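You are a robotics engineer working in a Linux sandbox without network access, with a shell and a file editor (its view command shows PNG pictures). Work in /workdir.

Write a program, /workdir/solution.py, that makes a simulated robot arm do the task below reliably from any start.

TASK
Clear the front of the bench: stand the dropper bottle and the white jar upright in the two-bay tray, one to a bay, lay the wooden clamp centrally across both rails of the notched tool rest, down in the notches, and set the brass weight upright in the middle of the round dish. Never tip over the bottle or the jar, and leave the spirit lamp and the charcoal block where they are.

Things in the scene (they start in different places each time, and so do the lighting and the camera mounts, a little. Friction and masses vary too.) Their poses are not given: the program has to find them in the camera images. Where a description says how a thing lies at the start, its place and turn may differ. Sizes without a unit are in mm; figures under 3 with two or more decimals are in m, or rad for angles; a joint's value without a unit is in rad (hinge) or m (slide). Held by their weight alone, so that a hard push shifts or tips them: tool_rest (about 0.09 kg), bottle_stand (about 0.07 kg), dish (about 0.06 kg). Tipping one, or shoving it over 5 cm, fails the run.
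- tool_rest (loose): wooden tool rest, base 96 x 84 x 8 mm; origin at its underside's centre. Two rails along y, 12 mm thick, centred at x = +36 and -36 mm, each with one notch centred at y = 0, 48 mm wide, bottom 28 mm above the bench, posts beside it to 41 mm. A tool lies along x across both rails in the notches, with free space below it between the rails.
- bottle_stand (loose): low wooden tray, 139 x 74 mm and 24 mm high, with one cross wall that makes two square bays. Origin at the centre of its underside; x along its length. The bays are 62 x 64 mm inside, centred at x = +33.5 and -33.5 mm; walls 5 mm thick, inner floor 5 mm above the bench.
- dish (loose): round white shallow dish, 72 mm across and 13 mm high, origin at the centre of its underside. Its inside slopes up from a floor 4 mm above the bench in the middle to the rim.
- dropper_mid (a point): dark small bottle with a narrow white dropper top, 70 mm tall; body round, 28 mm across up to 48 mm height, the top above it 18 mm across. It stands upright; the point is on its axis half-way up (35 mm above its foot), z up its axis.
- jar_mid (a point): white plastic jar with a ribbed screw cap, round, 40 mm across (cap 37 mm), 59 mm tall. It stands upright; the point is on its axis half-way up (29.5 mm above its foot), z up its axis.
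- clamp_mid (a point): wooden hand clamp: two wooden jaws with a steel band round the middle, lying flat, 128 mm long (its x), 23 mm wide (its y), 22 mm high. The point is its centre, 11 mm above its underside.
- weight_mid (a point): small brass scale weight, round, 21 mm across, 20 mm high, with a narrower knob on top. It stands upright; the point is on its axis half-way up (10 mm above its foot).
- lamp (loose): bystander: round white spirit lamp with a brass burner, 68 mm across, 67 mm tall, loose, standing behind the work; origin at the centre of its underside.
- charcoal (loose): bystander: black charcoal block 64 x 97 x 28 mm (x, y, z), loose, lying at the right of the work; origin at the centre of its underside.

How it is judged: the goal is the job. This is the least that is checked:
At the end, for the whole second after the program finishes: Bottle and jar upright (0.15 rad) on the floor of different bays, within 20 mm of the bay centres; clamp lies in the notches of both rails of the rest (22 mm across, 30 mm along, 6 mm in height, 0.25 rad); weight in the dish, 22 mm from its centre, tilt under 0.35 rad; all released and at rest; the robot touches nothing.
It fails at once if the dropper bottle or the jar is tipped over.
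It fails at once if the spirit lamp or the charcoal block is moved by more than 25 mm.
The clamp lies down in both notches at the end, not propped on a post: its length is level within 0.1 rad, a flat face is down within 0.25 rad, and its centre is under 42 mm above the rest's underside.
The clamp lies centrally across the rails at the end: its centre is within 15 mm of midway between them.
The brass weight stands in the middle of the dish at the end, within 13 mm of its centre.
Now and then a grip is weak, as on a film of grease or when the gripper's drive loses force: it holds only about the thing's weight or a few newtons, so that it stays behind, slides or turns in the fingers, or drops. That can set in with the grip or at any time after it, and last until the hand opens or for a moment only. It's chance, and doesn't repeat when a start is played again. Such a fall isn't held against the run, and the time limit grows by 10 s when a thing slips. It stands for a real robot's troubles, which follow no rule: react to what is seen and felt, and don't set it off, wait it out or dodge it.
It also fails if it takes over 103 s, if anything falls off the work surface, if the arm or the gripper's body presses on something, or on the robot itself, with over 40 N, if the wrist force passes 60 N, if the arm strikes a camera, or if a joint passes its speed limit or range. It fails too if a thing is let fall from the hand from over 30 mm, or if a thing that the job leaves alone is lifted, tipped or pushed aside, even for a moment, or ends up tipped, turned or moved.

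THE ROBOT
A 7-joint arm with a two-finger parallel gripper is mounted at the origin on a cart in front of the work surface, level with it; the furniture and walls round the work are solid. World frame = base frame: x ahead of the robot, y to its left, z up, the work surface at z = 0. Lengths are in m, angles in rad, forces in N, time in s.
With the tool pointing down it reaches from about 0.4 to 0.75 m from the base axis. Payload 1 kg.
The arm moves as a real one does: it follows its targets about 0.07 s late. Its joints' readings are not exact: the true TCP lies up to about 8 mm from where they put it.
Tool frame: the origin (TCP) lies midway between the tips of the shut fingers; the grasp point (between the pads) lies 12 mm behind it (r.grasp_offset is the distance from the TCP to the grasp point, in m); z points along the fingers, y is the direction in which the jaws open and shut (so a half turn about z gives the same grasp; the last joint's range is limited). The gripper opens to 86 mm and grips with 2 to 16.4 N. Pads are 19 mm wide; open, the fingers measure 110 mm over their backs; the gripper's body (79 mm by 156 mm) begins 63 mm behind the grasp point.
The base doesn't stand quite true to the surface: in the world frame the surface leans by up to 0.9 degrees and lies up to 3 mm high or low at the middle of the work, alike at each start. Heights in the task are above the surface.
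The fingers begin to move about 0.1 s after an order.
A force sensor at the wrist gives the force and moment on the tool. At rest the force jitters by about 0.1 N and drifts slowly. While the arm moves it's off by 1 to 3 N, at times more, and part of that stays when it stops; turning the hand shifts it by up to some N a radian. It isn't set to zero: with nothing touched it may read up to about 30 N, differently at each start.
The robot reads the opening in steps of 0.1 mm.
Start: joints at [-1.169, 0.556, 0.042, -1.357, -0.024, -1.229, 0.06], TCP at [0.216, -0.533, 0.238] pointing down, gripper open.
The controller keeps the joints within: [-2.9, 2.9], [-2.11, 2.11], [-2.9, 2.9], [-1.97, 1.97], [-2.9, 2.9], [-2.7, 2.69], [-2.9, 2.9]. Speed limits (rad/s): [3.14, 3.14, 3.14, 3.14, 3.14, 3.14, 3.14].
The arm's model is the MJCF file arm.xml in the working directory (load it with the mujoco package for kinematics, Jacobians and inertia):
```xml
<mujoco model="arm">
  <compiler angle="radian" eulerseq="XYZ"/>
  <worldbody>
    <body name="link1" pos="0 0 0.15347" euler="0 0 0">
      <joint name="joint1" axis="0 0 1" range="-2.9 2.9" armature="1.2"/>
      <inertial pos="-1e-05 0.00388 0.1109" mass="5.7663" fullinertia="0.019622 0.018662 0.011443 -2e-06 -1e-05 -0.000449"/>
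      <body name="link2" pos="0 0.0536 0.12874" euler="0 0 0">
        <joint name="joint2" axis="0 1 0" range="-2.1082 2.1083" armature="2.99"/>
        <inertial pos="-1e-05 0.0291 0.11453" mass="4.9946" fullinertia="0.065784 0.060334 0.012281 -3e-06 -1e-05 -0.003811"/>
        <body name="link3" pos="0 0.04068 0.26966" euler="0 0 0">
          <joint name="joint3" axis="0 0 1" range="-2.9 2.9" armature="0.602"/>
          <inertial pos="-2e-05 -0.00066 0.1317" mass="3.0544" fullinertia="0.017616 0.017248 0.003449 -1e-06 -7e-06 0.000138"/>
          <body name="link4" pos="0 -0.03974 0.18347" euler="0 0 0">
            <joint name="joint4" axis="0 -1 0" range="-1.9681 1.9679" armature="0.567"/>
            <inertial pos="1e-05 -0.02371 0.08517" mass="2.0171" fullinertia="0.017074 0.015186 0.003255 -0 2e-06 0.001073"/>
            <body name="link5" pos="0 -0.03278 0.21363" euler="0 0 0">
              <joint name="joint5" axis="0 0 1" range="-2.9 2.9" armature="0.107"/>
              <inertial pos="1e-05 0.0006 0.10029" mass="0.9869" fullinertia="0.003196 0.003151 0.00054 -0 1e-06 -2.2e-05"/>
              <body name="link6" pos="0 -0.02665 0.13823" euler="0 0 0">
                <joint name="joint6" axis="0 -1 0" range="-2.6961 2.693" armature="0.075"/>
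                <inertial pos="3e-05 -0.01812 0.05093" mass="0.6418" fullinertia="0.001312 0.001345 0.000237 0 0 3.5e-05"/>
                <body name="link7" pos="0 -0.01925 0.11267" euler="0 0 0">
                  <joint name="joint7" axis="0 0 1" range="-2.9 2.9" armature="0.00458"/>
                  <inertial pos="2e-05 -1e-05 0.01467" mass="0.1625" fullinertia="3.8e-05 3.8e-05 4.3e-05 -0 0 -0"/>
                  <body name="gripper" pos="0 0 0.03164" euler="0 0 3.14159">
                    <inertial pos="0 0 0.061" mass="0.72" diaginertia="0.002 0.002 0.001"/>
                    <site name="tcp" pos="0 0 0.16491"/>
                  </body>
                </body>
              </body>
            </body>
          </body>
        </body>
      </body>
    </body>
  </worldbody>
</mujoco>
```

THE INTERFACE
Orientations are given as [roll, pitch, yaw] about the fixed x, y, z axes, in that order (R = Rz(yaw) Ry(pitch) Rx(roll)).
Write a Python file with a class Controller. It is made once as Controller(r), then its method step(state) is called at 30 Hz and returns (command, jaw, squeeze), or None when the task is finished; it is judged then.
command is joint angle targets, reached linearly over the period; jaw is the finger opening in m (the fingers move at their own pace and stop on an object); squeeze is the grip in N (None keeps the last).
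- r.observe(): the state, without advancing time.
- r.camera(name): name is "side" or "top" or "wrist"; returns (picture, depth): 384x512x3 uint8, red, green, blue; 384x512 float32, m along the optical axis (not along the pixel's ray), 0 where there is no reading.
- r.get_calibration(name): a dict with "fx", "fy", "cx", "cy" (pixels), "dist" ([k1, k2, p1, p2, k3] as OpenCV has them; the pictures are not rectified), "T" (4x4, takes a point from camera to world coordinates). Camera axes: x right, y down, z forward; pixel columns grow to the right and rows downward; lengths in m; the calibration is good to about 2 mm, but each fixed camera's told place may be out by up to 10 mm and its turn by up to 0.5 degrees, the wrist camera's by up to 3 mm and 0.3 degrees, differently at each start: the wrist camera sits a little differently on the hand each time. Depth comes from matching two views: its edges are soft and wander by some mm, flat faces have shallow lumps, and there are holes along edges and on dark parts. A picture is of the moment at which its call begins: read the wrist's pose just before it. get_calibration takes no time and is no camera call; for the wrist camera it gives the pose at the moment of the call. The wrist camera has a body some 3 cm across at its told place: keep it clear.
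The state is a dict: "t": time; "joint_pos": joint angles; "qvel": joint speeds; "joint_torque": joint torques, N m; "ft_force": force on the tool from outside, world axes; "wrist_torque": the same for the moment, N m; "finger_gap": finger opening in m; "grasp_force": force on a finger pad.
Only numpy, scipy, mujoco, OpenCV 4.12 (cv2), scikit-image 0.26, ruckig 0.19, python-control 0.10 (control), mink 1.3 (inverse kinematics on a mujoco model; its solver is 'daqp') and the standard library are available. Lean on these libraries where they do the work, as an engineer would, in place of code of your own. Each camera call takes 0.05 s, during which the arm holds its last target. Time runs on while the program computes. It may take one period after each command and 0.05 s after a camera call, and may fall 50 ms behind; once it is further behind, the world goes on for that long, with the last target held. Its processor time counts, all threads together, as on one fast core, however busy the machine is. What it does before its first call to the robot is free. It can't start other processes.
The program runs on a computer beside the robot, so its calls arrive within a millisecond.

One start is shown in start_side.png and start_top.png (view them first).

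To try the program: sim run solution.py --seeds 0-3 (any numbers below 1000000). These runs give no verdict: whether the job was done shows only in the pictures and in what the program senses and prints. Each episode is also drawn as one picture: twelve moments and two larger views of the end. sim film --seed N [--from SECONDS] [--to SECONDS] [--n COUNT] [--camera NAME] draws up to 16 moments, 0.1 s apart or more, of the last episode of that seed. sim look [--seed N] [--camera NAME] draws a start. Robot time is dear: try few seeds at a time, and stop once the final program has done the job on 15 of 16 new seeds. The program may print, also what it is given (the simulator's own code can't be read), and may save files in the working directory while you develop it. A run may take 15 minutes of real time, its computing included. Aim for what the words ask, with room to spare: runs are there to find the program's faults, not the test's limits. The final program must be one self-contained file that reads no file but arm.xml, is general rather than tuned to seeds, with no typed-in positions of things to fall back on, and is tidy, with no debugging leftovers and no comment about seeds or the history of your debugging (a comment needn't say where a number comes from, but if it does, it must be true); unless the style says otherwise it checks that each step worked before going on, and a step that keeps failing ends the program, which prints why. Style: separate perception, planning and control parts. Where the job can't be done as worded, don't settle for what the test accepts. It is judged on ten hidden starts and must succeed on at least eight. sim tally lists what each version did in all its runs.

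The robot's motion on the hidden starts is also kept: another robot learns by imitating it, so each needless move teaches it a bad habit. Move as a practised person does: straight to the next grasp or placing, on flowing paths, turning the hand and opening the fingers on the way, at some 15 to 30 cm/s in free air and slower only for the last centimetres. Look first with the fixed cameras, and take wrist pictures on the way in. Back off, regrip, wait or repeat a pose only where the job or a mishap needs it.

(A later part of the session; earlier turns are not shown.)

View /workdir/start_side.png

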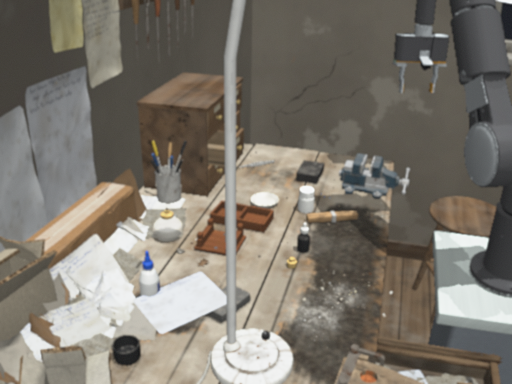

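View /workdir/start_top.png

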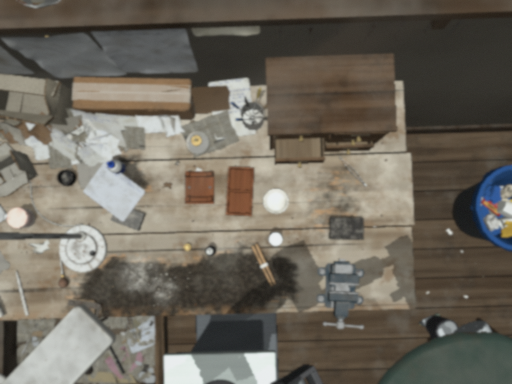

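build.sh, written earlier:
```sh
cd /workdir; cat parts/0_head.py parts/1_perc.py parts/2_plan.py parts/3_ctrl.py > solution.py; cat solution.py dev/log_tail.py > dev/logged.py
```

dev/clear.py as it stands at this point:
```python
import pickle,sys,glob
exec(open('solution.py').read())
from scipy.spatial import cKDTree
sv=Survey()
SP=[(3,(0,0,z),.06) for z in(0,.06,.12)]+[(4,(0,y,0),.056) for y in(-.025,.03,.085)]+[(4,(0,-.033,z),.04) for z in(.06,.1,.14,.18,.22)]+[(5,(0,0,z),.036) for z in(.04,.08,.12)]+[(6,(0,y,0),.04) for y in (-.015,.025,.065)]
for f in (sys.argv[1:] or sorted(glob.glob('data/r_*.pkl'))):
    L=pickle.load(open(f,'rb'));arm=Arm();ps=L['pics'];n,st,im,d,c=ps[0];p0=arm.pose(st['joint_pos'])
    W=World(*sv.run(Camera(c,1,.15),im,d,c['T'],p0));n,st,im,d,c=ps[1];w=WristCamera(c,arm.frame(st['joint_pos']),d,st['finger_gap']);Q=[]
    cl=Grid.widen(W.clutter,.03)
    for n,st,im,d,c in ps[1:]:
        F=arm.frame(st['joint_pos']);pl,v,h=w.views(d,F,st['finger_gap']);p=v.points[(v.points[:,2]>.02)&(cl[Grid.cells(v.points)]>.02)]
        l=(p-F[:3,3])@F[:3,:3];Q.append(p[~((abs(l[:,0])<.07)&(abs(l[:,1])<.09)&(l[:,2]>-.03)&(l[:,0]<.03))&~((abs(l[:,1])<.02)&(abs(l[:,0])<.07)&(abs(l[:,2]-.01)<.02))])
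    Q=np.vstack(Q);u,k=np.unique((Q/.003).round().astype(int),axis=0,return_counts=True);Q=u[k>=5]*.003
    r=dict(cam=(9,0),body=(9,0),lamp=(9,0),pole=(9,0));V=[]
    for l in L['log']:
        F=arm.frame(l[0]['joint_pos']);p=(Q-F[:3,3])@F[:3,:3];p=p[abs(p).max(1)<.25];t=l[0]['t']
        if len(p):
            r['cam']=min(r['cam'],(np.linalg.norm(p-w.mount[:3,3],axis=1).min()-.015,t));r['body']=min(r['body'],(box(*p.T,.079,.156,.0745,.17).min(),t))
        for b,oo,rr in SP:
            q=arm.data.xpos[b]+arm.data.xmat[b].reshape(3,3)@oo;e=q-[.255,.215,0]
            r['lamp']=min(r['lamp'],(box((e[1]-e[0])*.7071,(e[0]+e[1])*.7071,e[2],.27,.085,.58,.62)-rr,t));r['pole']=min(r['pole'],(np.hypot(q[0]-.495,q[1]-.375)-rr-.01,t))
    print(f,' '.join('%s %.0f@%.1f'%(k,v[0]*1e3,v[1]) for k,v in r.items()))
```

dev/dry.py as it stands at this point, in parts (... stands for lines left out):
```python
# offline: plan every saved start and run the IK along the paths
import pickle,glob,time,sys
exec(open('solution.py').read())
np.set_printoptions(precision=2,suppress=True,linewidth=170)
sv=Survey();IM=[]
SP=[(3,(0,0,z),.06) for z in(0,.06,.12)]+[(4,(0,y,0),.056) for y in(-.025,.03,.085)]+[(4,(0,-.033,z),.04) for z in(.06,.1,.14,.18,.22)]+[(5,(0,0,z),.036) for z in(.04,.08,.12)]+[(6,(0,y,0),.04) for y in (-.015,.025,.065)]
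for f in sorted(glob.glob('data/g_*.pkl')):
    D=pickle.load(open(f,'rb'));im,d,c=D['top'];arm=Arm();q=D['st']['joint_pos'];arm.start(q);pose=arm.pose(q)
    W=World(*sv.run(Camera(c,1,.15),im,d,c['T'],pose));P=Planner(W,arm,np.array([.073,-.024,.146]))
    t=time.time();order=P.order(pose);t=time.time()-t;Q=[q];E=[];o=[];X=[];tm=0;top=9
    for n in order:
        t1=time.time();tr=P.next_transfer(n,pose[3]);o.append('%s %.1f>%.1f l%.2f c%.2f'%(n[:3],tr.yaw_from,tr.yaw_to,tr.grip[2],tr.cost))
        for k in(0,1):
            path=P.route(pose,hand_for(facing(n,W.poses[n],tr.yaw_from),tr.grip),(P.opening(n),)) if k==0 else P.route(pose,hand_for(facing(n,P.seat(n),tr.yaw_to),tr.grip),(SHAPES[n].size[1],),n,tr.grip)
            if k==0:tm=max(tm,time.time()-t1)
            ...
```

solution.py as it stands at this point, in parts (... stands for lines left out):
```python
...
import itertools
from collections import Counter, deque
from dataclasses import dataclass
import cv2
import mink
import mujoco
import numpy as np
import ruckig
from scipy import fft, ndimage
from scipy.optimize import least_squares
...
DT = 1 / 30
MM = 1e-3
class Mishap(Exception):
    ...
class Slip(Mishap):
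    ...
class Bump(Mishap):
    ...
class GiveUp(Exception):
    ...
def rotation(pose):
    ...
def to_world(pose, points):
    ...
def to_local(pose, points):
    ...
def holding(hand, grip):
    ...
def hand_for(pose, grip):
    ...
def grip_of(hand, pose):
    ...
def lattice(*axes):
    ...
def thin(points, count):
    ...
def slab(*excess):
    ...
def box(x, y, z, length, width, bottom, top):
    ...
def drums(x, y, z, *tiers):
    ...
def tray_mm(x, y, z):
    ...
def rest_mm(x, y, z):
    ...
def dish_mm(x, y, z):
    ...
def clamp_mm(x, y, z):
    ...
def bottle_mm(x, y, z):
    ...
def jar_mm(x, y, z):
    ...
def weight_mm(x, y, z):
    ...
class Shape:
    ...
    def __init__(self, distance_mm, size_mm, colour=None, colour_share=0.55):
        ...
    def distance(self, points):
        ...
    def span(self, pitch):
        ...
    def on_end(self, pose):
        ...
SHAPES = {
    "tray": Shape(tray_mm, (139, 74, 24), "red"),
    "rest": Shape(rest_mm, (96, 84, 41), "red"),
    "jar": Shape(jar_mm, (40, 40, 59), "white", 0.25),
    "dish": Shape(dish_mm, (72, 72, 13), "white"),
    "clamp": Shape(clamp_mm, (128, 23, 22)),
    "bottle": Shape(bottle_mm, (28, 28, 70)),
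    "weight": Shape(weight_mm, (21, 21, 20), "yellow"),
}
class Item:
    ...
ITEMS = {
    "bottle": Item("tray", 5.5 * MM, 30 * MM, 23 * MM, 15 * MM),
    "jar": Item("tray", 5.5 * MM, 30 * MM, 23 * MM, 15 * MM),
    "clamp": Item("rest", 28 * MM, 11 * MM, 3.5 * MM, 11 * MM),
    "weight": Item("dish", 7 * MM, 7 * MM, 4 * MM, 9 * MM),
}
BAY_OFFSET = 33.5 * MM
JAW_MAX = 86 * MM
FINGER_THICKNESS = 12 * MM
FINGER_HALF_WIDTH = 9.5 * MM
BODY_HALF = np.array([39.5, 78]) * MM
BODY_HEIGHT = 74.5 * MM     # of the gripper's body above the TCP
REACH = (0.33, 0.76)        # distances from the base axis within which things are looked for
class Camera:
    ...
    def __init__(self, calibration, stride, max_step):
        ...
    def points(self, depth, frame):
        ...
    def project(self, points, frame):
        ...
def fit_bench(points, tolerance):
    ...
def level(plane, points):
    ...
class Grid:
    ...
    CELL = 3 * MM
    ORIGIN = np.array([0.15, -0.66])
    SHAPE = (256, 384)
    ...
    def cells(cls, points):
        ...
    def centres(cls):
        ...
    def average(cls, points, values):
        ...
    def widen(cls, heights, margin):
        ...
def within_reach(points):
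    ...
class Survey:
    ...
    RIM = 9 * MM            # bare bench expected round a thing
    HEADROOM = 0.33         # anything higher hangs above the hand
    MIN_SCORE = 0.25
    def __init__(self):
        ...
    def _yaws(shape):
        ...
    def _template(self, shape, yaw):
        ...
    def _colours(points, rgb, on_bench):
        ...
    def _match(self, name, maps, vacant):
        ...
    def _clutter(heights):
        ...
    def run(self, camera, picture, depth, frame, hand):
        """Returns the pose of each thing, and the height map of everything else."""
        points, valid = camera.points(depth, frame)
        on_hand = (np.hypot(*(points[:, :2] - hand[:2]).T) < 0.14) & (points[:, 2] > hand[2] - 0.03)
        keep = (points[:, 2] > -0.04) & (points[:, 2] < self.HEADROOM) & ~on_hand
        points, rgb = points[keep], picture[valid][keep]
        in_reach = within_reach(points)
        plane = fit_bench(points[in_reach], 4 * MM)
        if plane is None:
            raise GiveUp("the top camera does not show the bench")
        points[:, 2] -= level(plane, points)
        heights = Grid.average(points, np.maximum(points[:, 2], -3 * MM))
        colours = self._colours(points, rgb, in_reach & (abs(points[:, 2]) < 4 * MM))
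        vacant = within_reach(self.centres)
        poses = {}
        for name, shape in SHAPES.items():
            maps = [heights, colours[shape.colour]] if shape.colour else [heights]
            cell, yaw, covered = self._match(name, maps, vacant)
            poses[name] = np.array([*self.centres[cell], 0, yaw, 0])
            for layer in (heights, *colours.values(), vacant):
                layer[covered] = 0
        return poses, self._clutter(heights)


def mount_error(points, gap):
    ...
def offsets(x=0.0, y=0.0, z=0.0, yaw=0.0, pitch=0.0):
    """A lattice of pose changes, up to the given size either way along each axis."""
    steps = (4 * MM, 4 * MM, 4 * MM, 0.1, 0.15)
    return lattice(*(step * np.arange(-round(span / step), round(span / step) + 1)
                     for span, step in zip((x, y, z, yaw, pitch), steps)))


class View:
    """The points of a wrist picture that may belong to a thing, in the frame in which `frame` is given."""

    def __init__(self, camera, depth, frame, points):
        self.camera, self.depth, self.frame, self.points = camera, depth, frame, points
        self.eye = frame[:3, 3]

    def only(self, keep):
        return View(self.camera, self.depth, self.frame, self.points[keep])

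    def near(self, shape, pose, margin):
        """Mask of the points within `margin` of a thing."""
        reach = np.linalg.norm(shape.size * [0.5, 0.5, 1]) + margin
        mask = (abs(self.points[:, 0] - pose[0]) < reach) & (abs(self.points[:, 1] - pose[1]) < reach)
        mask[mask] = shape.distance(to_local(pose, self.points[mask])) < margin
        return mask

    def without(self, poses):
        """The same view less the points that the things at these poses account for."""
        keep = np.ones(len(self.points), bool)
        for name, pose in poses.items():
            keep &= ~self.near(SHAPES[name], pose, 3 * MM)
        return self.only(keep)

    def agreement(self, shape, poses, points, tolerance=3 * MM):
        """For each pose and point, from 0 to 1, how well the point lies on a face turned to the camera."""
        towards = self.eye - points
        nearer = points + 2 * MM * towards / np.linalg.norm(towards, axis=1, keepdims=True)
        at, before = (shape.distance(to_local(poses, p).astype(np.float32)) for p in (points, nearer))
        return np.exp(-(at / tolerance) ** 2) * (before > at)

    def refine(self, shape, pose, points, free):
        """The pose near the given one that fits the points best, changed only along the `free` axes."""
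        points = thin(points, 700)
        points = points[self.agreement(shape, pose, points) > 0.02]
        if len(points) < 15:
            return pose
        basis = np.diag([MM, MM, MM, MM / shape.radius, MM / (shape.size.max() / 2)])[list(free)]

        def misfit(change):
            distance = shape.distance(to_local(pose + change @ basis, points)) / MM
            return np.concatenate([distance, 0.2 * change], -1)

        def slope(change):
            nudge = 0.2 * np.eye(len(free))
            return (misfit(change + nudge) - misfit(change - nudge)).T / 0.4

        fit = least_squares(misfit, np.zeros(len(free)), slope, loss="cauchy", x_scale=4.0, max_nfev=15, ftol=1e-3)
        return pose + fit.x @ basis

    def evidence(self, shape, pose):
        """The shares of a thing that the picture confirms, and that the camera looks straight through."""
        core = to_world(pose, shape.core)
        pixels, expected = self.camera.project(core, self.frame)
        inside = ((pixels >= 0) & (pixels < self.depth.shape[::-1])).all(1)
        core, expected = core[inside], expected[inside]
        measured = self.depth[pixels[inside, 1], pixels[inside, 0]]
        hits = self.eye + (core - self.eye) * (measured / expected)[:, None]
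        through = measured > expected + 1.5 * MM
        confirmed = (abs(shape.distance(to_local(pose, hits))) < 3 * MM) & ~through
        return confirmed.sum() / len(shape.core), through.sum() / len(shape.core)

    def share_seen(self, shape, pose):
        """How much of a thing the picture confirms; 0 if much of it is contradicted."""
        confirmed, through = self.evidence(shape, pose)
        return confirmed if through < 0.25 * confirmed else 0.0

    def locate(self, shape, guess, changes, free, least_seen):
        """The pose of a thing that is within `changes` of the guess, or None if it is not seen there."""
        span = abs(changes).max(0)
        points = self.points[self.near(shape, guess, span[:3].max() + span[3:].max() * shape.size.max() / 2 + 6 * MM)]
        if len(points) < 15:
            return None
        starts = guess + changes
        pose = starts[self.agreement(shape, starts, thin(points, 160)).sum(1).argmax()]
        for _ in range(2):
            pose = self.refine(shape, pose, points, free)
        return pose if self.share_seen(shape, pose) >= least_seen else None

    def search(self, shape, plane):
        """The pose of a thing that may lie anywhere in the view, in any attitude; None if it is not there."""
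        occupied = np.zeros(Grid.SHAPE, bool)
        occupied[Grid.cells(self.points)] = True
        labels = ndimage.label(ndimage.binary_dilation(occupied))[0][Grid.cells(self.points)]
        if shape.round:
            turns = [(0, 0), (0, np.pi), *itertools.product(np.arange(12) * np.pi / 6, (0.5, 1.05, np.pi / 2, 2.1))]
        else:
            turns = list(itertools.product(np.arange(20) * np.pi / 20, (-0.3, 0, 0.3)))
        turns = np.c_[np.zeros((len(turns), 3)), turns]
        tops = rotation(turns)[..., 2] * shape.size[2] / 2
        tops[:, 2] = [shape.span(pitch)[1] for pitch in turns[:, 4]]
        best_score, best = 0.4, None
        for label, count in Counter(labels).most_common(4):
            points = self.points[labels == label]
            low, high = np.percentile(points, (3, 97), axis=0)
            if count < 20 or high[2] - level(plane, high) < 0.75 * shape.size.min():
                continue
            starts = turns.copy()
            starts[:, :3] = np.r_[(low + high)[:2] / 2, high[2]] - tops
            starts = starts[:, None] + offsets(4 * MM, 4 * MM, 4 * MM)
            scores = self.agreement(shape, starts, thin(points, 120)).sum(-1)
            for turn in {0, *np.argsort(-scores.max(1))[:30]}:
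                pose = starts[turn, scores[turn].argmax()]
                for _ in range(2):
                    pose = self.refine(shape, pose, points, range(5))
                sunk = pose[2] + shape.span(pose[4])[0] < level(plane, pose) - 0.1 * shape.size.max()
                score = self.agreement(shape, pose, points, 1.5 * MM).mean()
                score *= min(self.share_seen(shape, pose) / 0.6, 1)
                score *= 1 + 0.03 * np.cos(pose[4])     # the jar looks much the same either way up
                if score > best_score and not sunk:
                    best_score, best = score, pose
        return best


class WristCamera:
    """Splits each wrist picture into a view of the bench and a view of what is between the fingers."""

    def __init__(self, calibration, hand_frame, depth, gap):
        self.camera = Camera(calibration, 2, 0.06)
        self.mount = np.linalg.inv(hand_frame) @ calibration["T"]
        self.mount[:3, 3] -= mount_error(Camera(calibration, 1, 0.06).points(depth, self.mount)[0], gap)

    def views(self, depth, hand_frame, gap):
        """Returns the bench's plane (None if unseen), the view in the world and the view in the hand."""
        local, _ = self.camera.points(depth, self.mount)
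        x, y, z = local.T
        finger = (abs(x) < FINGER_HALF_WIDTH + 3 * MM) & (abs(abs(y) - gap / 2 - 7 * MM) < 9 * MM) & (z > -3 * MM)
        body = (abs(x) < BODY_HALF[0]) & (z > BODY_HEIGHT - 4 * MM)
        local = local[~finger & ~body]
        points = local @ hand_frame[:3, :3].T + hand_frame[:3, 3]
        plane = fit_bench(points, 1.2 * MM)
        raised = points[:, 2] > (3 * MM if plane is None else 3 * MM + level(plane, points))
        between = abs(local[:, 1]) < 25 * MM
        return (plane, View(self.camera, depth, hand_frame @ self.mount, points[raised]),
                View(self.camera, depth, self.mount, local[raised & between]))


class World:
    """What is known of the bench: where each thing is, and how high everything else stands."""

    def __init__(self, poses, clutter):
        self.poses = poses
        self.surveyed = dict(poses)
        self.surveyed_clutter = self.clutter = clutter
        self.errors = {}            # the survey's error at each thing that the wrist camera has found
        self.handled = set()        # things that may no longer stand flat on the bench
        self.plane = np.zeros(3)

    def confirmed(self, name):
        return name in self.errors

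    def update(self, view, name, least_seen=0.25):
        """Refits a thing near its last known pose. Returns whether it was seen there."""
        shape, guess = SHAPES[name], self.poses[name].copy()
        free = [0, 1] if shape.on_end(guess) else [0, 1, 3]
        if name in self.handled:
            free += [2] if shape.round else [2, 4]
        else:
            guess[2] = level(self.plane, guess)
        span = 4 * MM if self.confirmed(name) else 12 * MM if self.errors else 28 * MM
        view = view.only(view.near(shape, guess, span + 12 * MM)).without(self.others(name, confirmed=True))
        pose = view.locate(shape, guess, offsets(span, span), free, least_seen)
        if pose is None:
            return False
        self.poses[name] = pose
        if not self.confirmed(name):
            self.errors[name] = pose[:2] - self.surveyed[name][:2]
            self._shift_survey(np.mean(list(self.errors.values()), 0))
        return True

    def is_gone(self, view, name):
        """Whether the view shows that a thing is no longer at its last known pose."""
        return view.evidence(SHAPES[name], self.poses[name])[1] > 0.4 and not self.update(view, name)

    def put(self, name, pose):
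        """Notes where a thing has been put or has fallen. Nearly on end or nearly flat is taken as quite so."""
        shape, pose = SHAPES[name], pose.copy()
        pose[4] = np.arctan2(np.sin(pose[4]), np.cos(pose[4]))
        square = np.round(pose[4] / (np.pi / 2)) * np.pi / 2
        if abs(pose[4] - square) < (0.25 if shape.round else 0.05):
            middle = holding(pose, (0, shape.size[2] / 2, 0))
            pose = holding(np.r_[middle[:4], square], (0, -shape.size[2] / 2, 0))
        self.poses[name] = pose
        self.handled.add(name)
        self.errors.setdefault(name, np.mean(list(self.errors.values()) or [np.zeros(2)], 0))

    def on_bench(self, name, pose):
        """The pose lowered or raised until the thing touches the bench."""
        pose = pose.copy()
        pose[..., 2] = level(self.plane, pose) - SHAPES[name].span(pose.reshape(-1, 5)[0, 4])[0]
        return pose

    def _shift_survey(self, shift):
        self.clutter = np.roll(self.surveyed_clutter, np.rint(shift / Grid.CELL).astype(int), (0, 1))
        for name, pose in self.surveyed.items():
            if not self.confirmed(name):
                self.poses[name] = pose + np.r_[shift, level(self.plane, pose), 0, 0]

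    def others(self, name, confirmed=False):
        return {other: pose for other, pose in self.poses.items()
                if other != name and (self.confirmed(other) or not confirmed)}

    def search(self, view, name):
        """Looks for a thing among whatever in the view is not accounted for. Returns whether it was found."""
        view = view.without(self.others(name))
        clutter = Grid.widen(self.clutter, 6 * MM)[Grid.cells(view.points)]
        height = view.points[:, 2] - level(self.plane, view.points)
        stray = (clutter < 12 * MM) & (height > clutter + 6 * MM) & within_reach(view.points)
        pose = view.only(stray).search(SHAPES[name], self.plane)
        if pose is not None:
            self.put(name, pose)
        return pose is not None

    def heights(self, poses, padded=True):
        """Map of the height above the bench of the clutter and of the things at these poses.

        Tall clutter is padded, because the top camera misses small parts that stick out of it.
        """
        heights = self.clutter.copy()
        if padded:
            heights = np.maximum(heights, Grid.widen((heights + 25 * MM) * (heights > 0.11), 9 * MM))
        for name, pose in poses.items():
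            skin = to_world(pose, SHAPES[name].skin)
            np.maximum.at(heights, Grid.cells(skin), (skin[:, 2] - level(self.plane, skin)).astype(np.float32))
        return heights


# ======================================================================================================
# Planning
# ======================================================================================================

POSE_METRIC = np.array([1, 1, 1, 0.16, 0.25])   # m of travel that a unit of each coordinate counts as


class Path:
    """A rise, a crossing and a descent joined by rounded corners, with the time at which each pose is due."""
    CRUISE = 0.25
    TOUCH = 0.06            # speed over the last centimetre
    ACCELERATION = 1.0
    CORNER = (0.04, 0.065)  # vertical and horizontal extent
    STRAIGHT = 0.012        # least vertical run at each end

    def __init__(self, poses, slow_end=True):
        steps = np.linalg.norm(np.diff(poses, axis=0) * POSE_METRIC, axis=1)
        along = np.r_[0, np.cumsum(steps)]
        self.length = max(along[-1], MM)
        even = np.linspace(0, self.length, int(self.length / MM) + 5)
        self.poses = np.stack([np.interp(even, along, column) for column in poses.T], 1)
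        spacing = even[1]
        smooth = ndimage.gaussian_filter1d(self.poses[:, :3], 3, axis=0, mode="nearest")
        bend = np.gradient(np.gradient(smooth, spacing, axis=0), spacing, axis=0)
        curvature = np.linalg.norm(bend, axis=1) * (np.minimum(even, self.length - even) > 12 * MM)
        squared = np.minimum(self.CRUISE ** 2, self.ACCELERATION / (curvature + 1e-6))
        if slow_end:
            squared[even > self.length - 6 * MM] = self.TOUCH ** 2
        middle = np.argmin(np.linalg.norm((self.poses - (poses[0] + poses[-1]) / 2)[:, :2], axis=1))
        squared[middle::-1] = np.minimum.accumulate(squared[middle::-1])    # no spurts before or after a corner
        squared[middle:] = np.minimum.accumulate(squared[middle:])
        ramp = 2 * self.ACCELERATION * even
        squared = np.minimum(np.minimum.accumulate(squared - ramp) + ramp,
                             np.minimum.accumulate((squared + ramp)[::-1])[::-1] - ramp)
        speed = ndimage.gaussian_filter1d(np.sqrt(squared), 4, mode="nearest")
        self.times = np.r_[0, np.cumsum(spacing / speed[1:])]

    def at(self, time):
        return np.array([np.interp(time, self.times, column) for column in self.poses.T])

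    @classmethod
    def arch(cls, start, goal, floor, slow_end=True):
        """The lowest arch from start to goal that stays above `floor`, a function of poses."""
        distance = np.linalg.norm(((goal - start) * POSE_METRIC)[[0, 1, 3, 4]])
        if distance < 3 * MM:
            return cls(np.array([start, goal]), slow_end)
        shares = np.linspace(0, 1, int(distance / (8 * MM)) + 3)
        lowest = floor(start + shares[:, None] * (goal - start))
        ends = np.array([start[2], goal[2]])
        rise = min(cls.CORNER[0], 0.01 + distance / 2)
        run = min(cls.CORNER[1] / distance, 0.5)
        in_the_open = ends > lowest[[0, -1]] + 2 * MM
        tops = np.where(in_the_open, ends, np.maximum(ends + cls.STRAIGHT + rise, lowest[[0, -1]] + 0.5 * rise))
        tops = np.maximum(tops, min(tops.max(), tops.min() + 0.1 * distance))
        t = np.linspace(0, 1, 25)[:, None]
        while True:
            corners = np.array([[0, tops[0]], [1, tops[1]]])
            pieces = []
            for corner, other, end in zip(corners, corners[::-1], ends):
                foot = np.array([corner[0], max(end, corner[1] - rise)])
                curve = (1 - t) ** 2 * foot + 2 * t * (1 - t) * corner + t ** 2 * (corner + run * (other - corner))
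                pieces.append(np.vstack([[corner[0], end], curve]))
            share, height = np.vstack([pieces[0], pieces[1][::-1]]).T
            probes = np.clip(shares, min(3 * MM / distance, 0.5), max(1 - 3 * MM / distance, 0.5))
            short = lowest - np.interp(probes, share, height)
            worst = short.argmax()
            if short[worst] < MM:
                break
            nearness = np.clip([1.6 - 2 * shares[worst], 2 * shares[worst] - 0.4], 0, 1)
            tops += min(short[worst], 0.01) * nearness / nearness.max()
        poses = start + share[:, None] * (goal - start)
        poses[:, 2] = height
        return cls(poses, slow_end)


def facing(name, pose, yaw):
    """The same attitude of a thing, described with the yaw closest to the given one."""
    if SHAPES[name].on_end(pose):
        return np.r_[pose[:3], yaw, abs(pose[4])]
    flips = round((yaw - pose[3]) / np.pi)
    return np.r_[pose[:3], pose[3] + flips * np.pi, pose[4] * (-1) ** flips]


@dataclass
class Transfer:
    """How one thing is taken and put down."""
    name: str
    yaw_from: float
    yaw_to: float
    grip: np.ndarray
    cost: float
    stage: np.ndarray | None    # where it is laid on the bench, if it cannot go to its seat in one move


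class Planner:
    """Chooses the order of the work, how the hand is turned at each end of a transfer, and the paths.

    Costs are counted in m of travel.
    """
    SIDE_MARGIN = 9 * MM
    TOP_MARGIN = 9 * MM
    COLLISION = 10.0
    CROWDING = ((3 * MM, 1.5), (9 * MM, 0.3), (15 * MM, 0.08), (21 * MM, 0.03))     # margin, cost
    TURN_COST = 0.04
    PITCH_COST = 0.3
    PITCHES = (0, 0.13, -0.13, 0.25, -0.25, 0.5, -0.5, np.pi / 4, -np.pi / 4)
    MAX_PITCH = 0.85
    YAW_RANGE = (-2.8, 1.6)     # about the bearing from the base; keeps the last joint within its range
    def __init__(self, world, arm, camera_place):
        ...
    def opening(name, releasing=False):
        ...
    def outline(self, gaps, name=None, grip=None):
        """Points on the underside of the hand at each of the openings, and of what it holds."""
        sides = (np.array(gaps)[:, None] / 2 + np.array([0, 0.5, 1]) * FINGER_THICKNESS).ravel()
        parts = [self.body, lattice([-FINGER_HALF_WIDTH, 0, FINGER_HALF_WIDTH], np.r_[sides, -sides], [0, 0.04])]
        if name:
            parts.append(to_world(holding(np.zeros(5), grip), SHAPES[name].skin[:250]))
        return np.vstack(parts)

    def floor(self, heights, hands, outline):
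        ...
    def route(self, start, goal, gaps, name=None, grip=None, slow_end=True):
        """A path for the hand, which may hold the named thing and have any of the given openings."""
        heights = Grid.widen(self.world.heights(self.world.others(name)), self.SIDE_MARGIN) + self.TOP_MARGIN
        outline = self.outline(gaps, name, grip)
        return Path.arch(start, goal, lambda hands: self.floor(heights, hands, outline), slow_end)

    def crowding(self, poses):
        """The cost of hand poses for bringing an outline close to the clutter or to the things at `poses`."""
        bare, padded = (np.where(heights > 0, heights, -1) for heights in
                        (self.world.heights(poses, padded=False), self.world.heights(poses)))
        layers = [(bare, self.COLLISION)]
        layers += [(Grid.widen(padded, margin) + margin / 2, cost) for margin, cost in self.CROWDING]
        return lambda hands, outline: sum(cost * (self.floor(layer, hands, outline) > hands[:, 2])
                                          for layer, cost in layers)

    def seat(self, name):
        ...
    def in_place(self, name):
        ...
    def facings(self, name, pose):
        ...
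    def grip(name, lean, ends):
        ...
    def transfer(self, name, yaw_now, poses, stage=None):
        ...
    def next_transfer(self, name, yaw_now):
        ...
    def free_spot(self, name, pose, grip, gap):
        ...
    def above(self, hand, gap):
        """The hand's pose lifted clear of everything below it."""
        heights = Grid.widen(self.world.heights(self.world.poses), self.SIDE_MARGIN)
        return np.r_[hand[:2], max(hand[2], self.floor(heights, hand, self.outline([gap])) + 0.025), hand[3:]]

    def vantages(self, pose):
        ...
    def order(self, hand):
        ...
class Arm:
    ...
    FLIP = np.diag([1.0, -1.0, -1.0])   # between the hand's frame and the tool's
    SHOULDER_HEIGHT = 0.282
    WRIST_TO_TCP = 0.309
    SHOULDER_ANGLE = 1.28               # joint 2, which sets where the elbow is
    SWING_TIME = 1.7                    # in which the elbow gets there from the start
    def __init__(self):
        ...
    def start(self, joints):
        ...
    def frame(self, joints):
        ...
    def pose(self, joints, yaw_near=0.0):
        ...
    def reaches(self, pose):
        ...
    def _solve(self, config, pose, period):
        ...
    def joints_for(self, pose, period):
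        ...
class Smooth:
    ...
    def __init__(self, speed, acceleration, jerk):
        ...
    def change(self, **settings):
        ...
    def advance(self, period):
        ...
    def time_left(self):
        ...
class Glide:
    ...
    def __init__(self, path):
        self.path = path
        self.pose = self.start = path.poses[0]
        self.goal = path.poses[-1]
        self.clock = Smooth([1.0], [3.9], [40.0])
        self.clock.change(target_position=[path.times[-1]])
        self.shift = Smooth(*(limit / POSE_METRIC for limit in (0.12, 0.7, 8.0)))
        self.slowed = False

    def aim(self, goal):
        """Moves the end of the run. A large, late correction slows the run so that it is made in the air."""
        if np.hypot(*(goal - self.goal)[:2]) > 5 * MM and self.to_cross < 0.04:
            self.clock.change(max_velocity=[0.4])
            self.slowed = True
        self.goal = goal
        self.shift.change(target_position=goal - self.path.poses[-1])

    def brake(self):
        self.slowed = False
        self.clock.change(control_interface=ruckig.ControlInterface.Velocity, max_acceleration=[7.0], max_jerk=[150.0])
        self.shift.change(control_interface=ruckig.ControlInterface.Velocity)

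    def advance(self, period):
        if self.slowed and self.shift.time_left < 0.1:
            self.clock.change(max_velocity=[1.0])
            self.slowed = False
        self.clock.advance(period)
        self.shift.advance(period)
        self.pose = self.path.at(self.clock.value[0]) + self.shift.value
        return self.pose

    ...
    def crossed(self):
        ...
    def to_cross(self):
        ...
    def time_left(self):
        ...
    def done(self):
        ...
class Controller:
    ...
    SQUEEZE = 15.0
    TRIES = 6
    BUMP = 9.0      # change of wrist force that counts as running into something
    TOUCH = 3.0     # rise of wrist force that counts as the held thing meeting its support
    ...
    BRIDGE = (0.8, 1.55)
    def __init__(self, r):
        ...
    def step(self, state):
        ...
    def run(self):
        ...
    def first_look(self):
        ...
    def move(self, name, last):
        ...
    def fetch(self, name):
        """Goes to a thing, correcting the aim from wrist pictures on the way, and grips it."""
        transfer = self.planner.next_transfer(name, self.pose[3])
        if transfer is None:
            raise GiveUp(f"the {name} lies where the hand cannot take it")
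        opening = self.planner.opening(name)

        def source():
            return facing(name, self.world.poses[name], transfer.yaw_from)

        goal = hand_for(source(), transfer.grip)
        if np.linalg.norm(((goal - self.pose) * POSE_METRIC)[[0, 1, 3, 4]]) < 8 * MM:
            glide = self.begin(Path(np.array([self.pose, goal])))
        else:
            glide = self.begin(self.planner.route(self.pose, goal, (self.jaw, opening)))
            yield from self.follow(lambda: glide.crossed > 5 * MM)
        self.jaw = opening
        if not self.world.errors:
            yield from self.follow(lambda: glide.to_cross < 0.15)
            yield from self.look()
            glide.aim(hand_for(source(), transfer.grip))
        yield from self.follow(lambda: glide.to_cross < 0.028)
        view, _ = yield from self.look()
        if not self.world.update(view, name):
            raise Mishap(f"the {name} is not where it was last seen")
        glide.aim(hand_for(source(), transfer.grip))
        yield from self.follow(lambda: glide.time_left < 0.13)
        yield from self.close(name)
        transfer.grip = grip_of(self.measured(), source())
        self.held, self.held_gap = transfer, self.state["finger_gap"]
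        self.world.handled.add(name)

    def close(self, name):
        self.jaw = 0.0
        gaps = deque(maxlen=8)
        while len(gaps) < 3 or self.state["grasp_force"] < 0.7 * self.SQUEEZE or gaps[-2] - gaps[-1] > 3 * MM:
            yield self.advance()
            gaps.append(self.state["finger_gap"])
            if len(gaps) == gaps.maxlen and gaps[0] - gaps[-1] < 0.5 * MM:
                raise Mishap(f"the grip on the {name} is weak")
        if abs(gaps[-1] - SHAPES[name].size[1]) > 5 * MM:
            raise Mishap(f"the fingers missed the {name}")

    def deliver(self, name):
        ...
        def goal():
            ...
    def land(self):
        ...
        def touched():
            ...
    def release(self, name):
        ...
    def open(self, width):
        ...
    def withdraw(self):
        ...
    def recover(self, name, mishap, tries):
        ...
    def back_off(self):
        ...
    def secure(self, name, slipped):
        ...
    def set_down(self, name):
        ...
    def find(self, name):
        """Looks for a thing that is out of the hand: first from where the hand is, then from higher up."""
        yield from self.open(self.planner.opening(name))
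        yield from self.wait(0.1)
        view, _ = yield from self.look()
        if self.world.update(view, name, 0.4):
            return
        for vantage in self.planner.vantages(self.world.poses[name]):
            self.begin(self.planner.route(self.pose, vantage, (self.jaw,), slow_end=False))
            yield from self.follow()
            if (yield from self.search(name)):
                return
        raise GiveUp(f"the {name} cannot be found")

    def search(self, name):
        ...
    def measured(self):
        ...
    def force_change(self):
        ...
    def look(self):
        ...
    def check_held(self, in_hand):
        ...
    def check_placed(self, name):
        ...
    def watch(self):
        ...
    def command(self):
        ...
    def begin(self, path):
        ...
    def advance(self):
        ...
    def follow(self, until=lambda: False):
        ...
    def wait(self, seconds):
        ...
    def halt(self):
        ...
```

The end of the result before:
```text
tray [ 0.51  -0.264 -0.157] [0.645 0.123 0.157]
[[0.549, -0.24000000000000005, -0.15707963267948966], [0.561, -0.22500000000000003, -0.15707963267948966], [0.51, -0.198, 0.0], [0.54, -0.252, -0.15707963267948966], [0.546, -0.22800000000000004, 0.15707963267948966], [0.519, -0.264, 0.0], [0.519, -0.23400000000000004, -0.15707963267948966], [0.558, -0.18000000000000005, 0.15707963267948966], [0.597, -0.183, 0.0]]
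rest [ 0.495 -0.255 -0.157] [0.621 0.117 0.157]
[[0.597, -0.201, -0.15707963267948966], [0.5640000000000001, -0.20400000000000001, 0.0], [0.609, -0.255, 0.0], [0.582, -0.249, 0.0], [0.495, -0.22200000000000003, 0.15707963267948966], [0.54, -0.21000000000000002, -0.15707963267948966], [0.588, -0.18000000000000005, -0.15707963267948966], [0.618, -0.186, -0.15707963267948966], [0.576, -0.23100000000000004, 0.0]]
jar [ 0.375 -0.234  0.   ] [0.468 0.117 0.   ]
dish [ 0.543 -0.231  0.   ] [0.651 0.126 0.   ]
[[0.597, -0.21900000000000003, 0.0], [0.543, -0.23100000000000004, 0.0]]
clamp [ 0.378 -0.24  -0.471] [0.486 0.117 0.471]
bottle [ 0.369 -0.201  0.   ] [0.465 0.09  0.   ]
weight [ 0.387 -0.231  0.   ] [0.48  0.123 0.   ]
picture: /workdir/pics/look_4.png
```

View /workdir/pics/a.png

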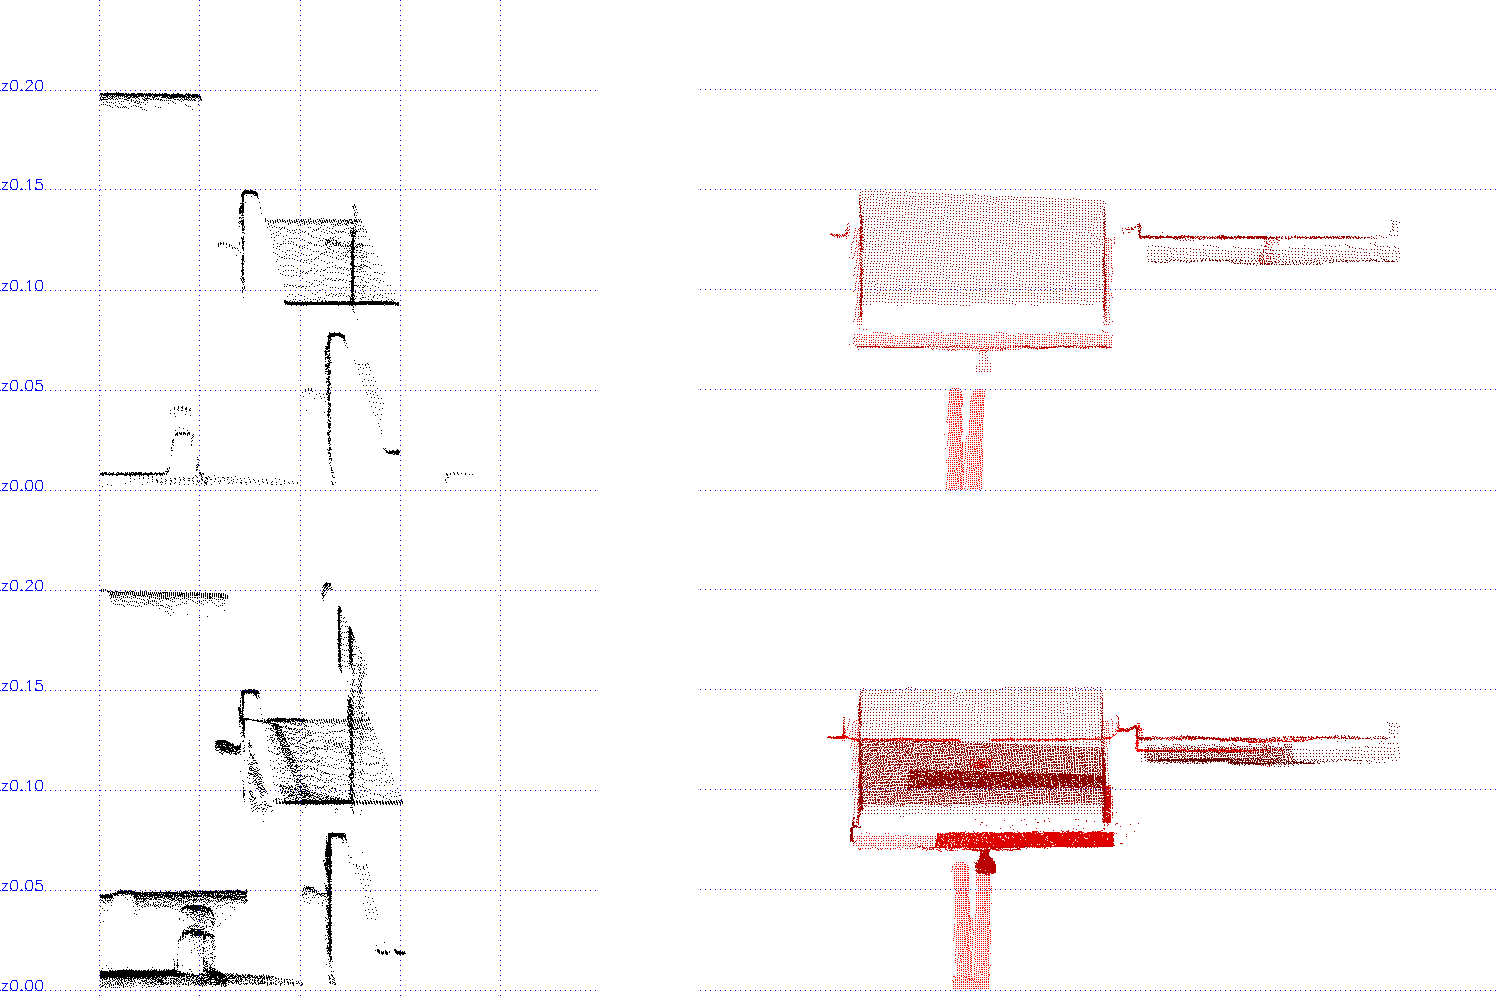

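```bash
cd /workdir && cat > /tmp/e.py <<'E'
exec(open('dev/ed.py').read())
# --- world maps
s=open(P).read();i=s.index("    def heights(self, poses, padded=True):")
open(P,'w').write(s[:i]+'''    def padded_clutter(self):
        """The clutter with its tall parts enlarged, because the top camera misses what sticks out of them."""
        return np.maximum(self.clutter, Grid.widen((self.clutter + 25 * MM) * (self.clutter > 0.11), 9 * MM))

    def heights(self, poses):
        """Map of the height above the bench of the things at these poses."""
        heights = np.zeros(Grid.SHAPE, np.float32)
        for name, pose in poses.items():
            skin = to_world(pose, SHAPES[name].skin)
            np.maximum.at(heights, Grid.cells(skin), (skin[:, 2] - level(self.plane, skin)).astype(np.float32))
        return heights


''')
sub(P,'''    def confirmed(self, name):
        return name in self.errors
''','''    def confirmed(self, name):
        return name in self.errors

    @property
    def aligned(self):
        """Whether the wrist camera has shown how far the survey is out."""
        return bool(self.errors)
''')
sub(P,"12 * MM if self.errors else 28 * MM","12 * MM if self.aligned else self.SURVEY_ERROR")
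sub(P,'''and how high everything else stands."""
''','''and how high everything else stands."""
    SURVEY_ERROR = 28 * MM
''')
# --- path
sub(L,'''        self.poses = np.stack([np.interp(even, along, column) for column in poses.T], 1)
        spacing = even[1]
        smooth = ndimage.gaussian_filter1d(self.poses[:, :3], 3, axis=0, mode="nearest")
        bend = np.gradient(np.gradient(smooth, spacing, axis=0), spacing, axis=0)
        curvature = np.linalg.norm(bend, axis=1) * (np.minimum(even, self.length - even) > 12 * MM)
        squared = np.minimum(self.CRUISE ** 2, self.ACCELERATION / (curvature + 1e-6))
''','''        spacing = even[1]
        poses = np.stack([np.interp(even, along, column) for column in poses.T], 1)
        extended = np.pad(poses, ((20, 20), (0, 0)), "reflect", reflect_type="odd")     # keeps the ends in place
        self.poses = ndimage.gaussian_filter1d(extended, 5, axis=0)[20:-20]
        bend = np.gradient(np.gradient(self.poses[:, :3], spacing, axis=0), spacing, axis=0)
        squared = np.minimum(self.CRUISE ** 2, self.ACCELERATION / (np.linalg.norm(bend, axis=1) + 1e-6))
''')
sub(L,'"""A rise, a crossing and a descent joined by rounded corners, with the time at which each pose is due."""','"""A line through poses, with its corners rounded and the time at which each pose along it is due."""')
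sub(L,'''    def arch(cls, start, goal, floor, slow_end=True):
        """The lowest arch from start to goal that stays above `floor`, a function of poses."""''','''    def arch(cls, start, goal, floor):
        """The poses of the lowest arch from start to goal that stays above `floor`, a function of poses."""''')
sub(L,"return cls(np.array([start, goal]), slow_end)","return np.array([start, goal])")
sub(L,"        return cls(poses, slow_end)\n","        return poses\n")
s=open(L).read();i=s.index("        heights = Grid.widen(self.world.heights(self.world.others(name)), self.SIDE_MARGIN) + self.TOP_MARGIN");j=s.index("        layers = [(bare, self.COLLISION)]")
open(L,'w').write(s[:i]+'''        margin = self.SIDE_MARGIN if self.world.aligned else self.world.SURVEY_ERROR
        clutter, things = (Grid.widen(heights, margin) + self.TOP_MARGIN for heights in
                           (self.world.padded_clutter(), self.world.heights(self.world.others(name))))
        heights, outline = np.maximum(clutter, things), self.outline(gaps, name, grip)
        way_out, way_in = (self.way_out(end, clutter, things, outline, self.load(name, grip)) if name else [end]
                           for end in (start, goal))
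        arch = Path.arch(way_out[-1], way_in[-1], lambda hands: self.floor(heights, hands, outline))
        return Path(np.vstack([way_out, arch, way_in[::-1]]), slow_end)

    def way_out(self, hand, clutter, things, outline, load):
        """Poses that draw a load out, low and lengthwise, if the clutter hangs over it; else just `hand`."""
        if self.floor(clutter, hand, load) < hand[2] + self.OVERHANG:
            return [hand]
        ahead = np.array([np.cos(hand[3]), np.sin(hand[3]), 0, 0, 0])
        for distance, sign in itertools.product(np.arange(1, 25) * Grid.CELL, (-1, 1)):
            end = hand + sign * distance * ahead
            if self.floor(clutter, end, load) < hand[2] + self.OVERHANG / 2:
                slide = np.linspace(hand, end, 9)
                slide[:, 2] = max(self.floor(things, slide, outline).max(), hand[2] + self.OVERHANG / 2) + 3 * MM
                return [hand, slide[0], slide[-1]]
        return [hand]

    def crowding(self, poses):
        """The cost of hand poses for bringing an outline close to the clutter or to the things at `poses`."""
        things = self.world.heights(poses)
        bare, padded = (np.where(np.maximum(things, clutter) > 0, np.maximum(things, clutter), -1)
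                        for clutter in (self.world.clutter, self.world.padded_clutter()))
'''+s[j:])
sub(L,'''        if name:
            parts.append(to_world(holding(np.zeros(5), grip), SHAPES[name].skin[:250]))
        return np.vstack(parts)
''','''        return np.vstack(parts + [self.load(name, grip)] if name else parts)

    @staticmethod
    def load(name, grip):
        """Points on a held thing."""
        return to_world(holding(np.zeros(5), grip), SHAPES[name].skin[:250])
''')
sub(L,"    TOP_MARGIN = 9 * MM\n","    TOP_MARGIN = 9 * MM\n    OVERHANG = 0.04             # clutter this far above a load's underside may hang over it\n")
sub(L,"heights = Grid.widen(self.world.heights(self.world.poses), self.SIDE_MARGIN)","heights = np.maximum(self.world.padded_clutter(), self.world.heights(self.world.poses))\n        heights = Grid.widen(heights, self.SIDE_MARGIN)")
# --- control
sub(C,"        self.slowed = False\n\n    def aim","        self.correcting = False\n\n    def pace(self, rate):\n        \"\"\"Runs at a share of the path's speed until the next correction has been made.\"\"\"\n        self.clock.change(max_velocity=[rate])\n\n    def aim")
sub(C,'''        if np.hypot(*(goal - self.goal)[:2]) > 5 * MM and self.to_cross < 0.04:
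            self.clock.change(max_velocity=[0.4])
            self.slowed = True
        self.goal = goal
        self.shift.change(target_position=goal - self.path.poses[-1])
''','''        self.shift.change(target_position=goal - self.path.poses[-1])
        if np.hypot(*(goal - self.goal)[:2]) > 5 * MM:
            self.pace(min((self.to_cross + 0.02) / Path.CRUISE / self.shift.time_left, 1.0))
        self.goal, self.correcting = goal, True
''')
sub(C,"    def brake(self):\n        self.slowed = False\n","    def brake(self):\n        self.correcting = False\n")
sub(C,'''        if self.slowed and self.shift.time_left < 0.1:
            self.clock.change(max_velocity=[1.0])
            self.slowed = False
''','''        if self.correcting and self.shift.time_left < 0.1:
            self.pace(1.0)
            self.correcting = False
''')
sub(C,'''        self.jaw = opening
        if not self.world.errors:
            yield from self.follow(lambda: glide.to_cross < 0.15)
            yield from self.look()
            glide.aim(hand_for(source(), transfer.grip))
''','''            self.jaw = opening
        if not self.world.aligned:
            yield from self.align()
            if self.world.aligned:
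                glide.aim(hand_for(source(), transfer.grip))
''')
sub(C,'''    def close(self, name):''','''    def align(self):
        """Takes early wrist pictures until one shows how far the survey is out. Slows down if none does."""
        for distance in (0.15, 0.09):
            yield from self.follow(lambda: self.glide.to_cross < distance)
            yield from self.look()
            if self.world.aligned:
                return
        self.glide.pace(0.3)

    def close(self, name):''')
sub(C,"yield from self.open(self.planner.opening(name))\n","yield from self.open(max(self.jaw, self.planner.opening(name, releasing=True)))\n")
E
python /tmp/e.py; sh dev/build.sh; tail -c 200 parts/1_perc.py; grep -n "^# =====" -B3 solution.py | cat -A | cut -c1-40 | head -50; OMP_NUM_THREADS=1 python dev/dry.py | cut -c1-200
```

```text
.items():
            skin = to_world(pose, SHAPES[name].skin)
            np.maximum.at(heights, Grid.cells(skin), (skin[:, 2] - level(self.plane, skin)).astype(np.float32))
        return heights


42-    """The job cannot be finished."""
43-$
44-$
45:# ===================================
46-# Geometry and models$
47:# ===================================
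--$
201-REACH = (0.33, 0.76)        # distan
202-$
203-$
204:# ==================================
205-# Perception$
206:# ==================================
--$
639-        return heights$
640-$
641-$
642:# ==================================
643-# Planning$
644:# ==================================
--$
944-        return list(names)$
945-$
946-$
947:# ==================================
948-# Control$
949:# ==================================
plan 0.13/0.017 T16.8 ['cla 0.5>0.2 l0.00 c0.08', 'bot 0.0>-0.5 l0.00 c0.06', 'jar 0.0>0.0 l0.00 c0.02', 'wei 0.0>0.0 l0.00 c0.00'] v 1.69 e 0.0 q4 -1.67 top 0.05
plan 0.10/0.023 T15.5 ['bot 0.3>-0.5 l0.13 c0.21', 'cla 0.2>0.0 l0.00 c0.06', 'wei 0.0>0.0 l0.00 c0.00', 'jar 0.0>0.0 l0.00 c0.00'] v 1.83 e 0.0 q4 -1.85 top 0.05
plan 0.11/0.016 T16.6 ['jar -0.5>-0.5 l0.00 c0.04', 'cla -0.2>-0.2 l0.13 c0.12', 'bot 0.0>0.0 l0.00 c0.01', 'wei 0.0>0.0 l0.00 c0.00'] v 1.64 e 0.0 q4 -1.75 top 0.05
plan 0.31/0.023 T15.5 ['cla -0.3>-0.2 l-0.13 c0.23', 'wei 0.3>-0.5 l0.13 c0.16', 'bot -0.5>-0.5 l0.00 c0.01', 'jar -0.5>-0.5 l0.00 c0.01'] v 1.79 e 0.0 q4 -1.66 top 0.05
plan 0.06/0.017 T16.1 ['cla 0.0>0.0 l0.13 c0.13', 'bot 0.0>-1.0 l0.00 c0.07', 'wei -0.5>-0.5 l0.00 c0.03', 'jar -0.5>-0.5 l0.00 c0.01'] v 1.78 e 0.0 q4 -1.85 top 0.05
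plan 0.06/0.018 T16.5 ['bot -0.5>-0.5 l0.00 c0.04', 'wei -0.5>-0.5 l0.00 c0.01', 'cla 0.0>-0.2 l0.00 c0.03', 'jar 0.0>0.0 l0.00 c0.01'] v 1.71 e 0.0 q4 -1.79 top 0.05
plan 0.06/0.017 T17.8 ['jar -0.5>-0.5 l0.00 c0.04', 'bot -0.5>-0.5 l0.00 c0.01', 'wei -0.5>-0.5 l0.00 c0.01', 'cla 0.0>0.0 l0.13 c0.10'] v 1.76 e 0.0 q4 -1.75 top 0.05
plan 0.12/0.020 T15.9 ['wei 0.3>0.3 l0.00 c0.06', 'jar 0.3>0.3 l0.00 c0.00', 'bot 0.8>0.8 l0.00 c0.08', 'cla -0.5>0.0 l0.13 c0.18'] v 1.77 e 0.0 q4 -1.78 top 0.05
plan 0.11/0.020 T15.8 ['wei 0.5>0.5 l0.00 c0.11', 'cla 0.3>0.2 l0.00 c0.02', 'jar -0.5>-0.5 l0.00 c0.04', 'bot -0.5>-0.5 l0.00 c0.01'] v 1.65 e 0.0 q4 -1.68 top 0.05
plan 0.09/0.016 T14.4 ['jar -0.5>-0.5 l0.00 c0.04', 'bot -0.5>-0.5 l0.00 c0.01', 'cla -0.2>0.0 l0.00 c0.02', 'wei 0.0>0.0 l0.00 c0.00'] v 1.75 e 0.0 q4 -1.77 top 0.05
plan 0.05/0.018 T15.4 ['cla 0.2>-0.2 l0.00 c0.10', 'bot 0.0>0.0 l0.00 c0.01', 'jar 0.0>0.0 l0.00 c0.00', 'wei 0.0>0.0 l0.00 c0.00'] v 1.82 e 0.0 q4 -1.77 top 0.05
plan 0.16/0.017 T16.8 ['jar -0.5>-0.5 l0.00 c0.04', 'bot -0.5>-0.5 l0.00 c0.01', 'cla -0.2>-0.2 l0.13 c0.12', 'wei 0.0>0.0 l0.00 c0.01'] v 1.71 e 0.0 q4 -1.78 top 0.05
plan 0.07/0.019 T16.4 ['cla 0.0>-0.2 l0.00 c0.16', 'bot -0.3>-0.3 l0.00 c0.01', 'wei -0.3>-0.3 l0.00 c0.00', 'jar -0.3>-0.3 l0.00 c0.00'] v 1.72 e 0.0 q4 -1.79 top 0.05
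plan 0.12/0.020 T16.1 ['cla 0.2>-0.2 l0.13 c0.29', 'bot 0.0>0.0 l0.00 c0.01', 'jar 0.0>0.0 l0.00 c0.00', 'wei 0.0>0.0 l0.00 c0.00'] v 1.76 e 0.0 q4 -1.75 top 0.05
plan 0.04/0.020 T18.2 ['wei 0.3>0.3 l0.00 c0.09', 'cla -0.2>0.2 l0.00 c0.03', 'bot 0.0>-0.5 l0.00 c0.03', 'jar -0.5>-0.5 l0.00 c0.01'] v 1.75 e 0.0 q4 -1.76 top 0.05
plan 0.15/0.019 T16.3 ['jar -0.5>-0.5 l0.00 c0.04', 'bot -0.5>-0.5 l0.00 c0.01', 'cla 0.0>0.0 l0.13 c0.13', 'wei 0.0>-1.0 l0.00 c0.10'] v 1.66 e 0.0 q4 -1.89 top 0.05
plan 0.04/0.016 T16.2 ['cla 0.2>0.0 l0.00 c0.06', 'wei 0.0>0.0 l0.00 c0.03', 'bot 0.0>-0.3 l0.00 c0.01', 'jar -0.3>-0.3 l0.00 c0.00'] v 1.7 e 0.0 q4 -1.75 top 0.05
plan 0.06/0.017 T14.0 ['jar -0.5>-0.5 l0.00 c0.04', 'bot -0.5>-0.5 l0.00 c0.01', 'wei -0.8>-0.8 l0.00 c0.04', 'cla 0.0>-0.2 l0.00 c0.04'] v 1.72 e 0.0 q4 -1.76 top 0.05
plan 0.06/0.016 T16.7 ['wei -0.5>-0.5 l0.00 c0.04', 'jar -0.5>-0.8 l0.00 c0.03', 'bot -0.5>-0.5 l0.00 c0.02', 'cla 0.3>-0.2 l0.00 c0.06'] v 1.68 e 0.0 q4 -1.74 top 0.05
plan 0.25/0.020 T15.9 ['cla 0.0>-0.2 l-0.25 c0.31', 'bot -0.3>-0.3 l0.13 c0.12', 'jar 0.3>0.3 l0.00 c0.02', 'wei 0.3>0.3 l0.00 c0.00'] v 1.55 e 0.0 q4 -1.81 top 0.05
```

```bash
cd /workdir && sed -i 's/;P=Planner(W,arm/;W.errors["x"]=0;P=Planner(W,arm/' dev/dry.py && cat > dev/maps.py <<'E'
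import pickle,glob
exec(open('solution.py').read())
sv=Survey();M=[];G={}
for f in sorted(glob.glob('data/r_*.pkl')):
    L=pickle.load(open(f,'rb'));arm=Arm();ps=L['pics'];n,st,im,d,c=ps[0];p0=arm.pose(st['joint_pos'])
    W=World(*sv.run(Camera(c,1,.15),im,d,c['T'],p0));n,st,im,d,c=ps[1];w=WristCamera(c,arm.frame(st['joint_pos']),d,st['finger_gap'])
    for n,st,im,d,c in ps[2:6]:
        pl,v,h=w.views(d,arm.frame(st['joint_pos']),st['finger_gap'])
        if pl is not None:W.plane=pl
        for n in SHAPES:
            if not W.confirmed(n):W.update(v,n,.5)
    if W.aligned:M.append(W.clutter);print(f,(np.mean(list(W.errors.values()),0)*1e3).round())
pickle.dump(M,open('data/maps.pkl','wb'))
for f in sorted(glob.glob('data/g_*.pkl')):
  D=pickle.load(open(f,'rb'));im,d,c=D['top'];ps,_=sv.run(Camera(c,1,.15),im,d,c['T'],p0)
  for a,b in itertools.combinations(ps,2):G.setdefault((a,b),[]).append(SHAPES[a].distance(to_local(ps[a],to_world(ps[b],SHAPES[b].skin))).min())
print({k:round(min(v)*1e3) for k,v in G.items()})
E
python dev/maps.py; nproc
```

```text
data/r_14437074.pkl [-7. -4.]
data/r_14437081.pkl [  6. -14.]
data/r_14677117.pkl [  7. -14.]
data/r_14677121.pkl [-1.  5.]
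data/r_14677142.pkl [-10.  -6.]
data/r_14677219.pkl [-7. -4.]
data/r_14789082.pkl [ 5. -7.]
data/r_14789201.pkl [-0. -4.]
data/r_14789269.pkl [-1.  1.]
data/r_14789363.pkl [-4. -3.]
data/r_14824352.pkl [-1.  1.]
data/r_14824813.pkl [-12.  -7.]
data/r_14829460.pkl [-2. -7.]
data/r_14833911.pkl [10. -3.]
data/r_14927094.pkl [ 5. -5.]
data/r_14987720.pkl [-0. -4.]
data/r_15240325.pkl [-4. -2.]
data/r_15240366.pkl [-2. -7.]
data/r_15240439.pkl [-1.  1.]
data/r_15396878.pkl [-2. -7.]
data/r_15396900.pkl [-7. -4.]
data/r_15397097.pkl [-1.  1.]
data/r_15663620.pkl [-1.  5.]
data/r_15701136.pkl [-1.  1.]
data/r_15752366.pkl [ -8. -14.]
data/r_16070061.pkl [ 2. 12.]
{('tray', 'rest'): 41, ('tray', 'jar'): 45, ('tray', 'dish'): 32, ('tray', 'clamp'): 29, ('tray', 'bottle'): 42, ('tray', 'weight'): 50, ('rest', 'jar'): 55, ('rest', 'dish'): 24, ('rest', 'clamp'): 34, ('rest', 'bottle'): 32, ('rest', 'weight'): 33, ('jar', 'dish'): 56, ('jar', 'clamp'): 22, ('jar', 'bottle'): 37, ('jar', 'weight'): 28, ('dish', 'clamp'): 31, ('dish', 'bottle'): 68, ('dish', 'weight'): 97, ('clamp', 'bottle'): 28, ('clamp', 'weight'): 31, ('bottle', 'weight'): 61}
4
```

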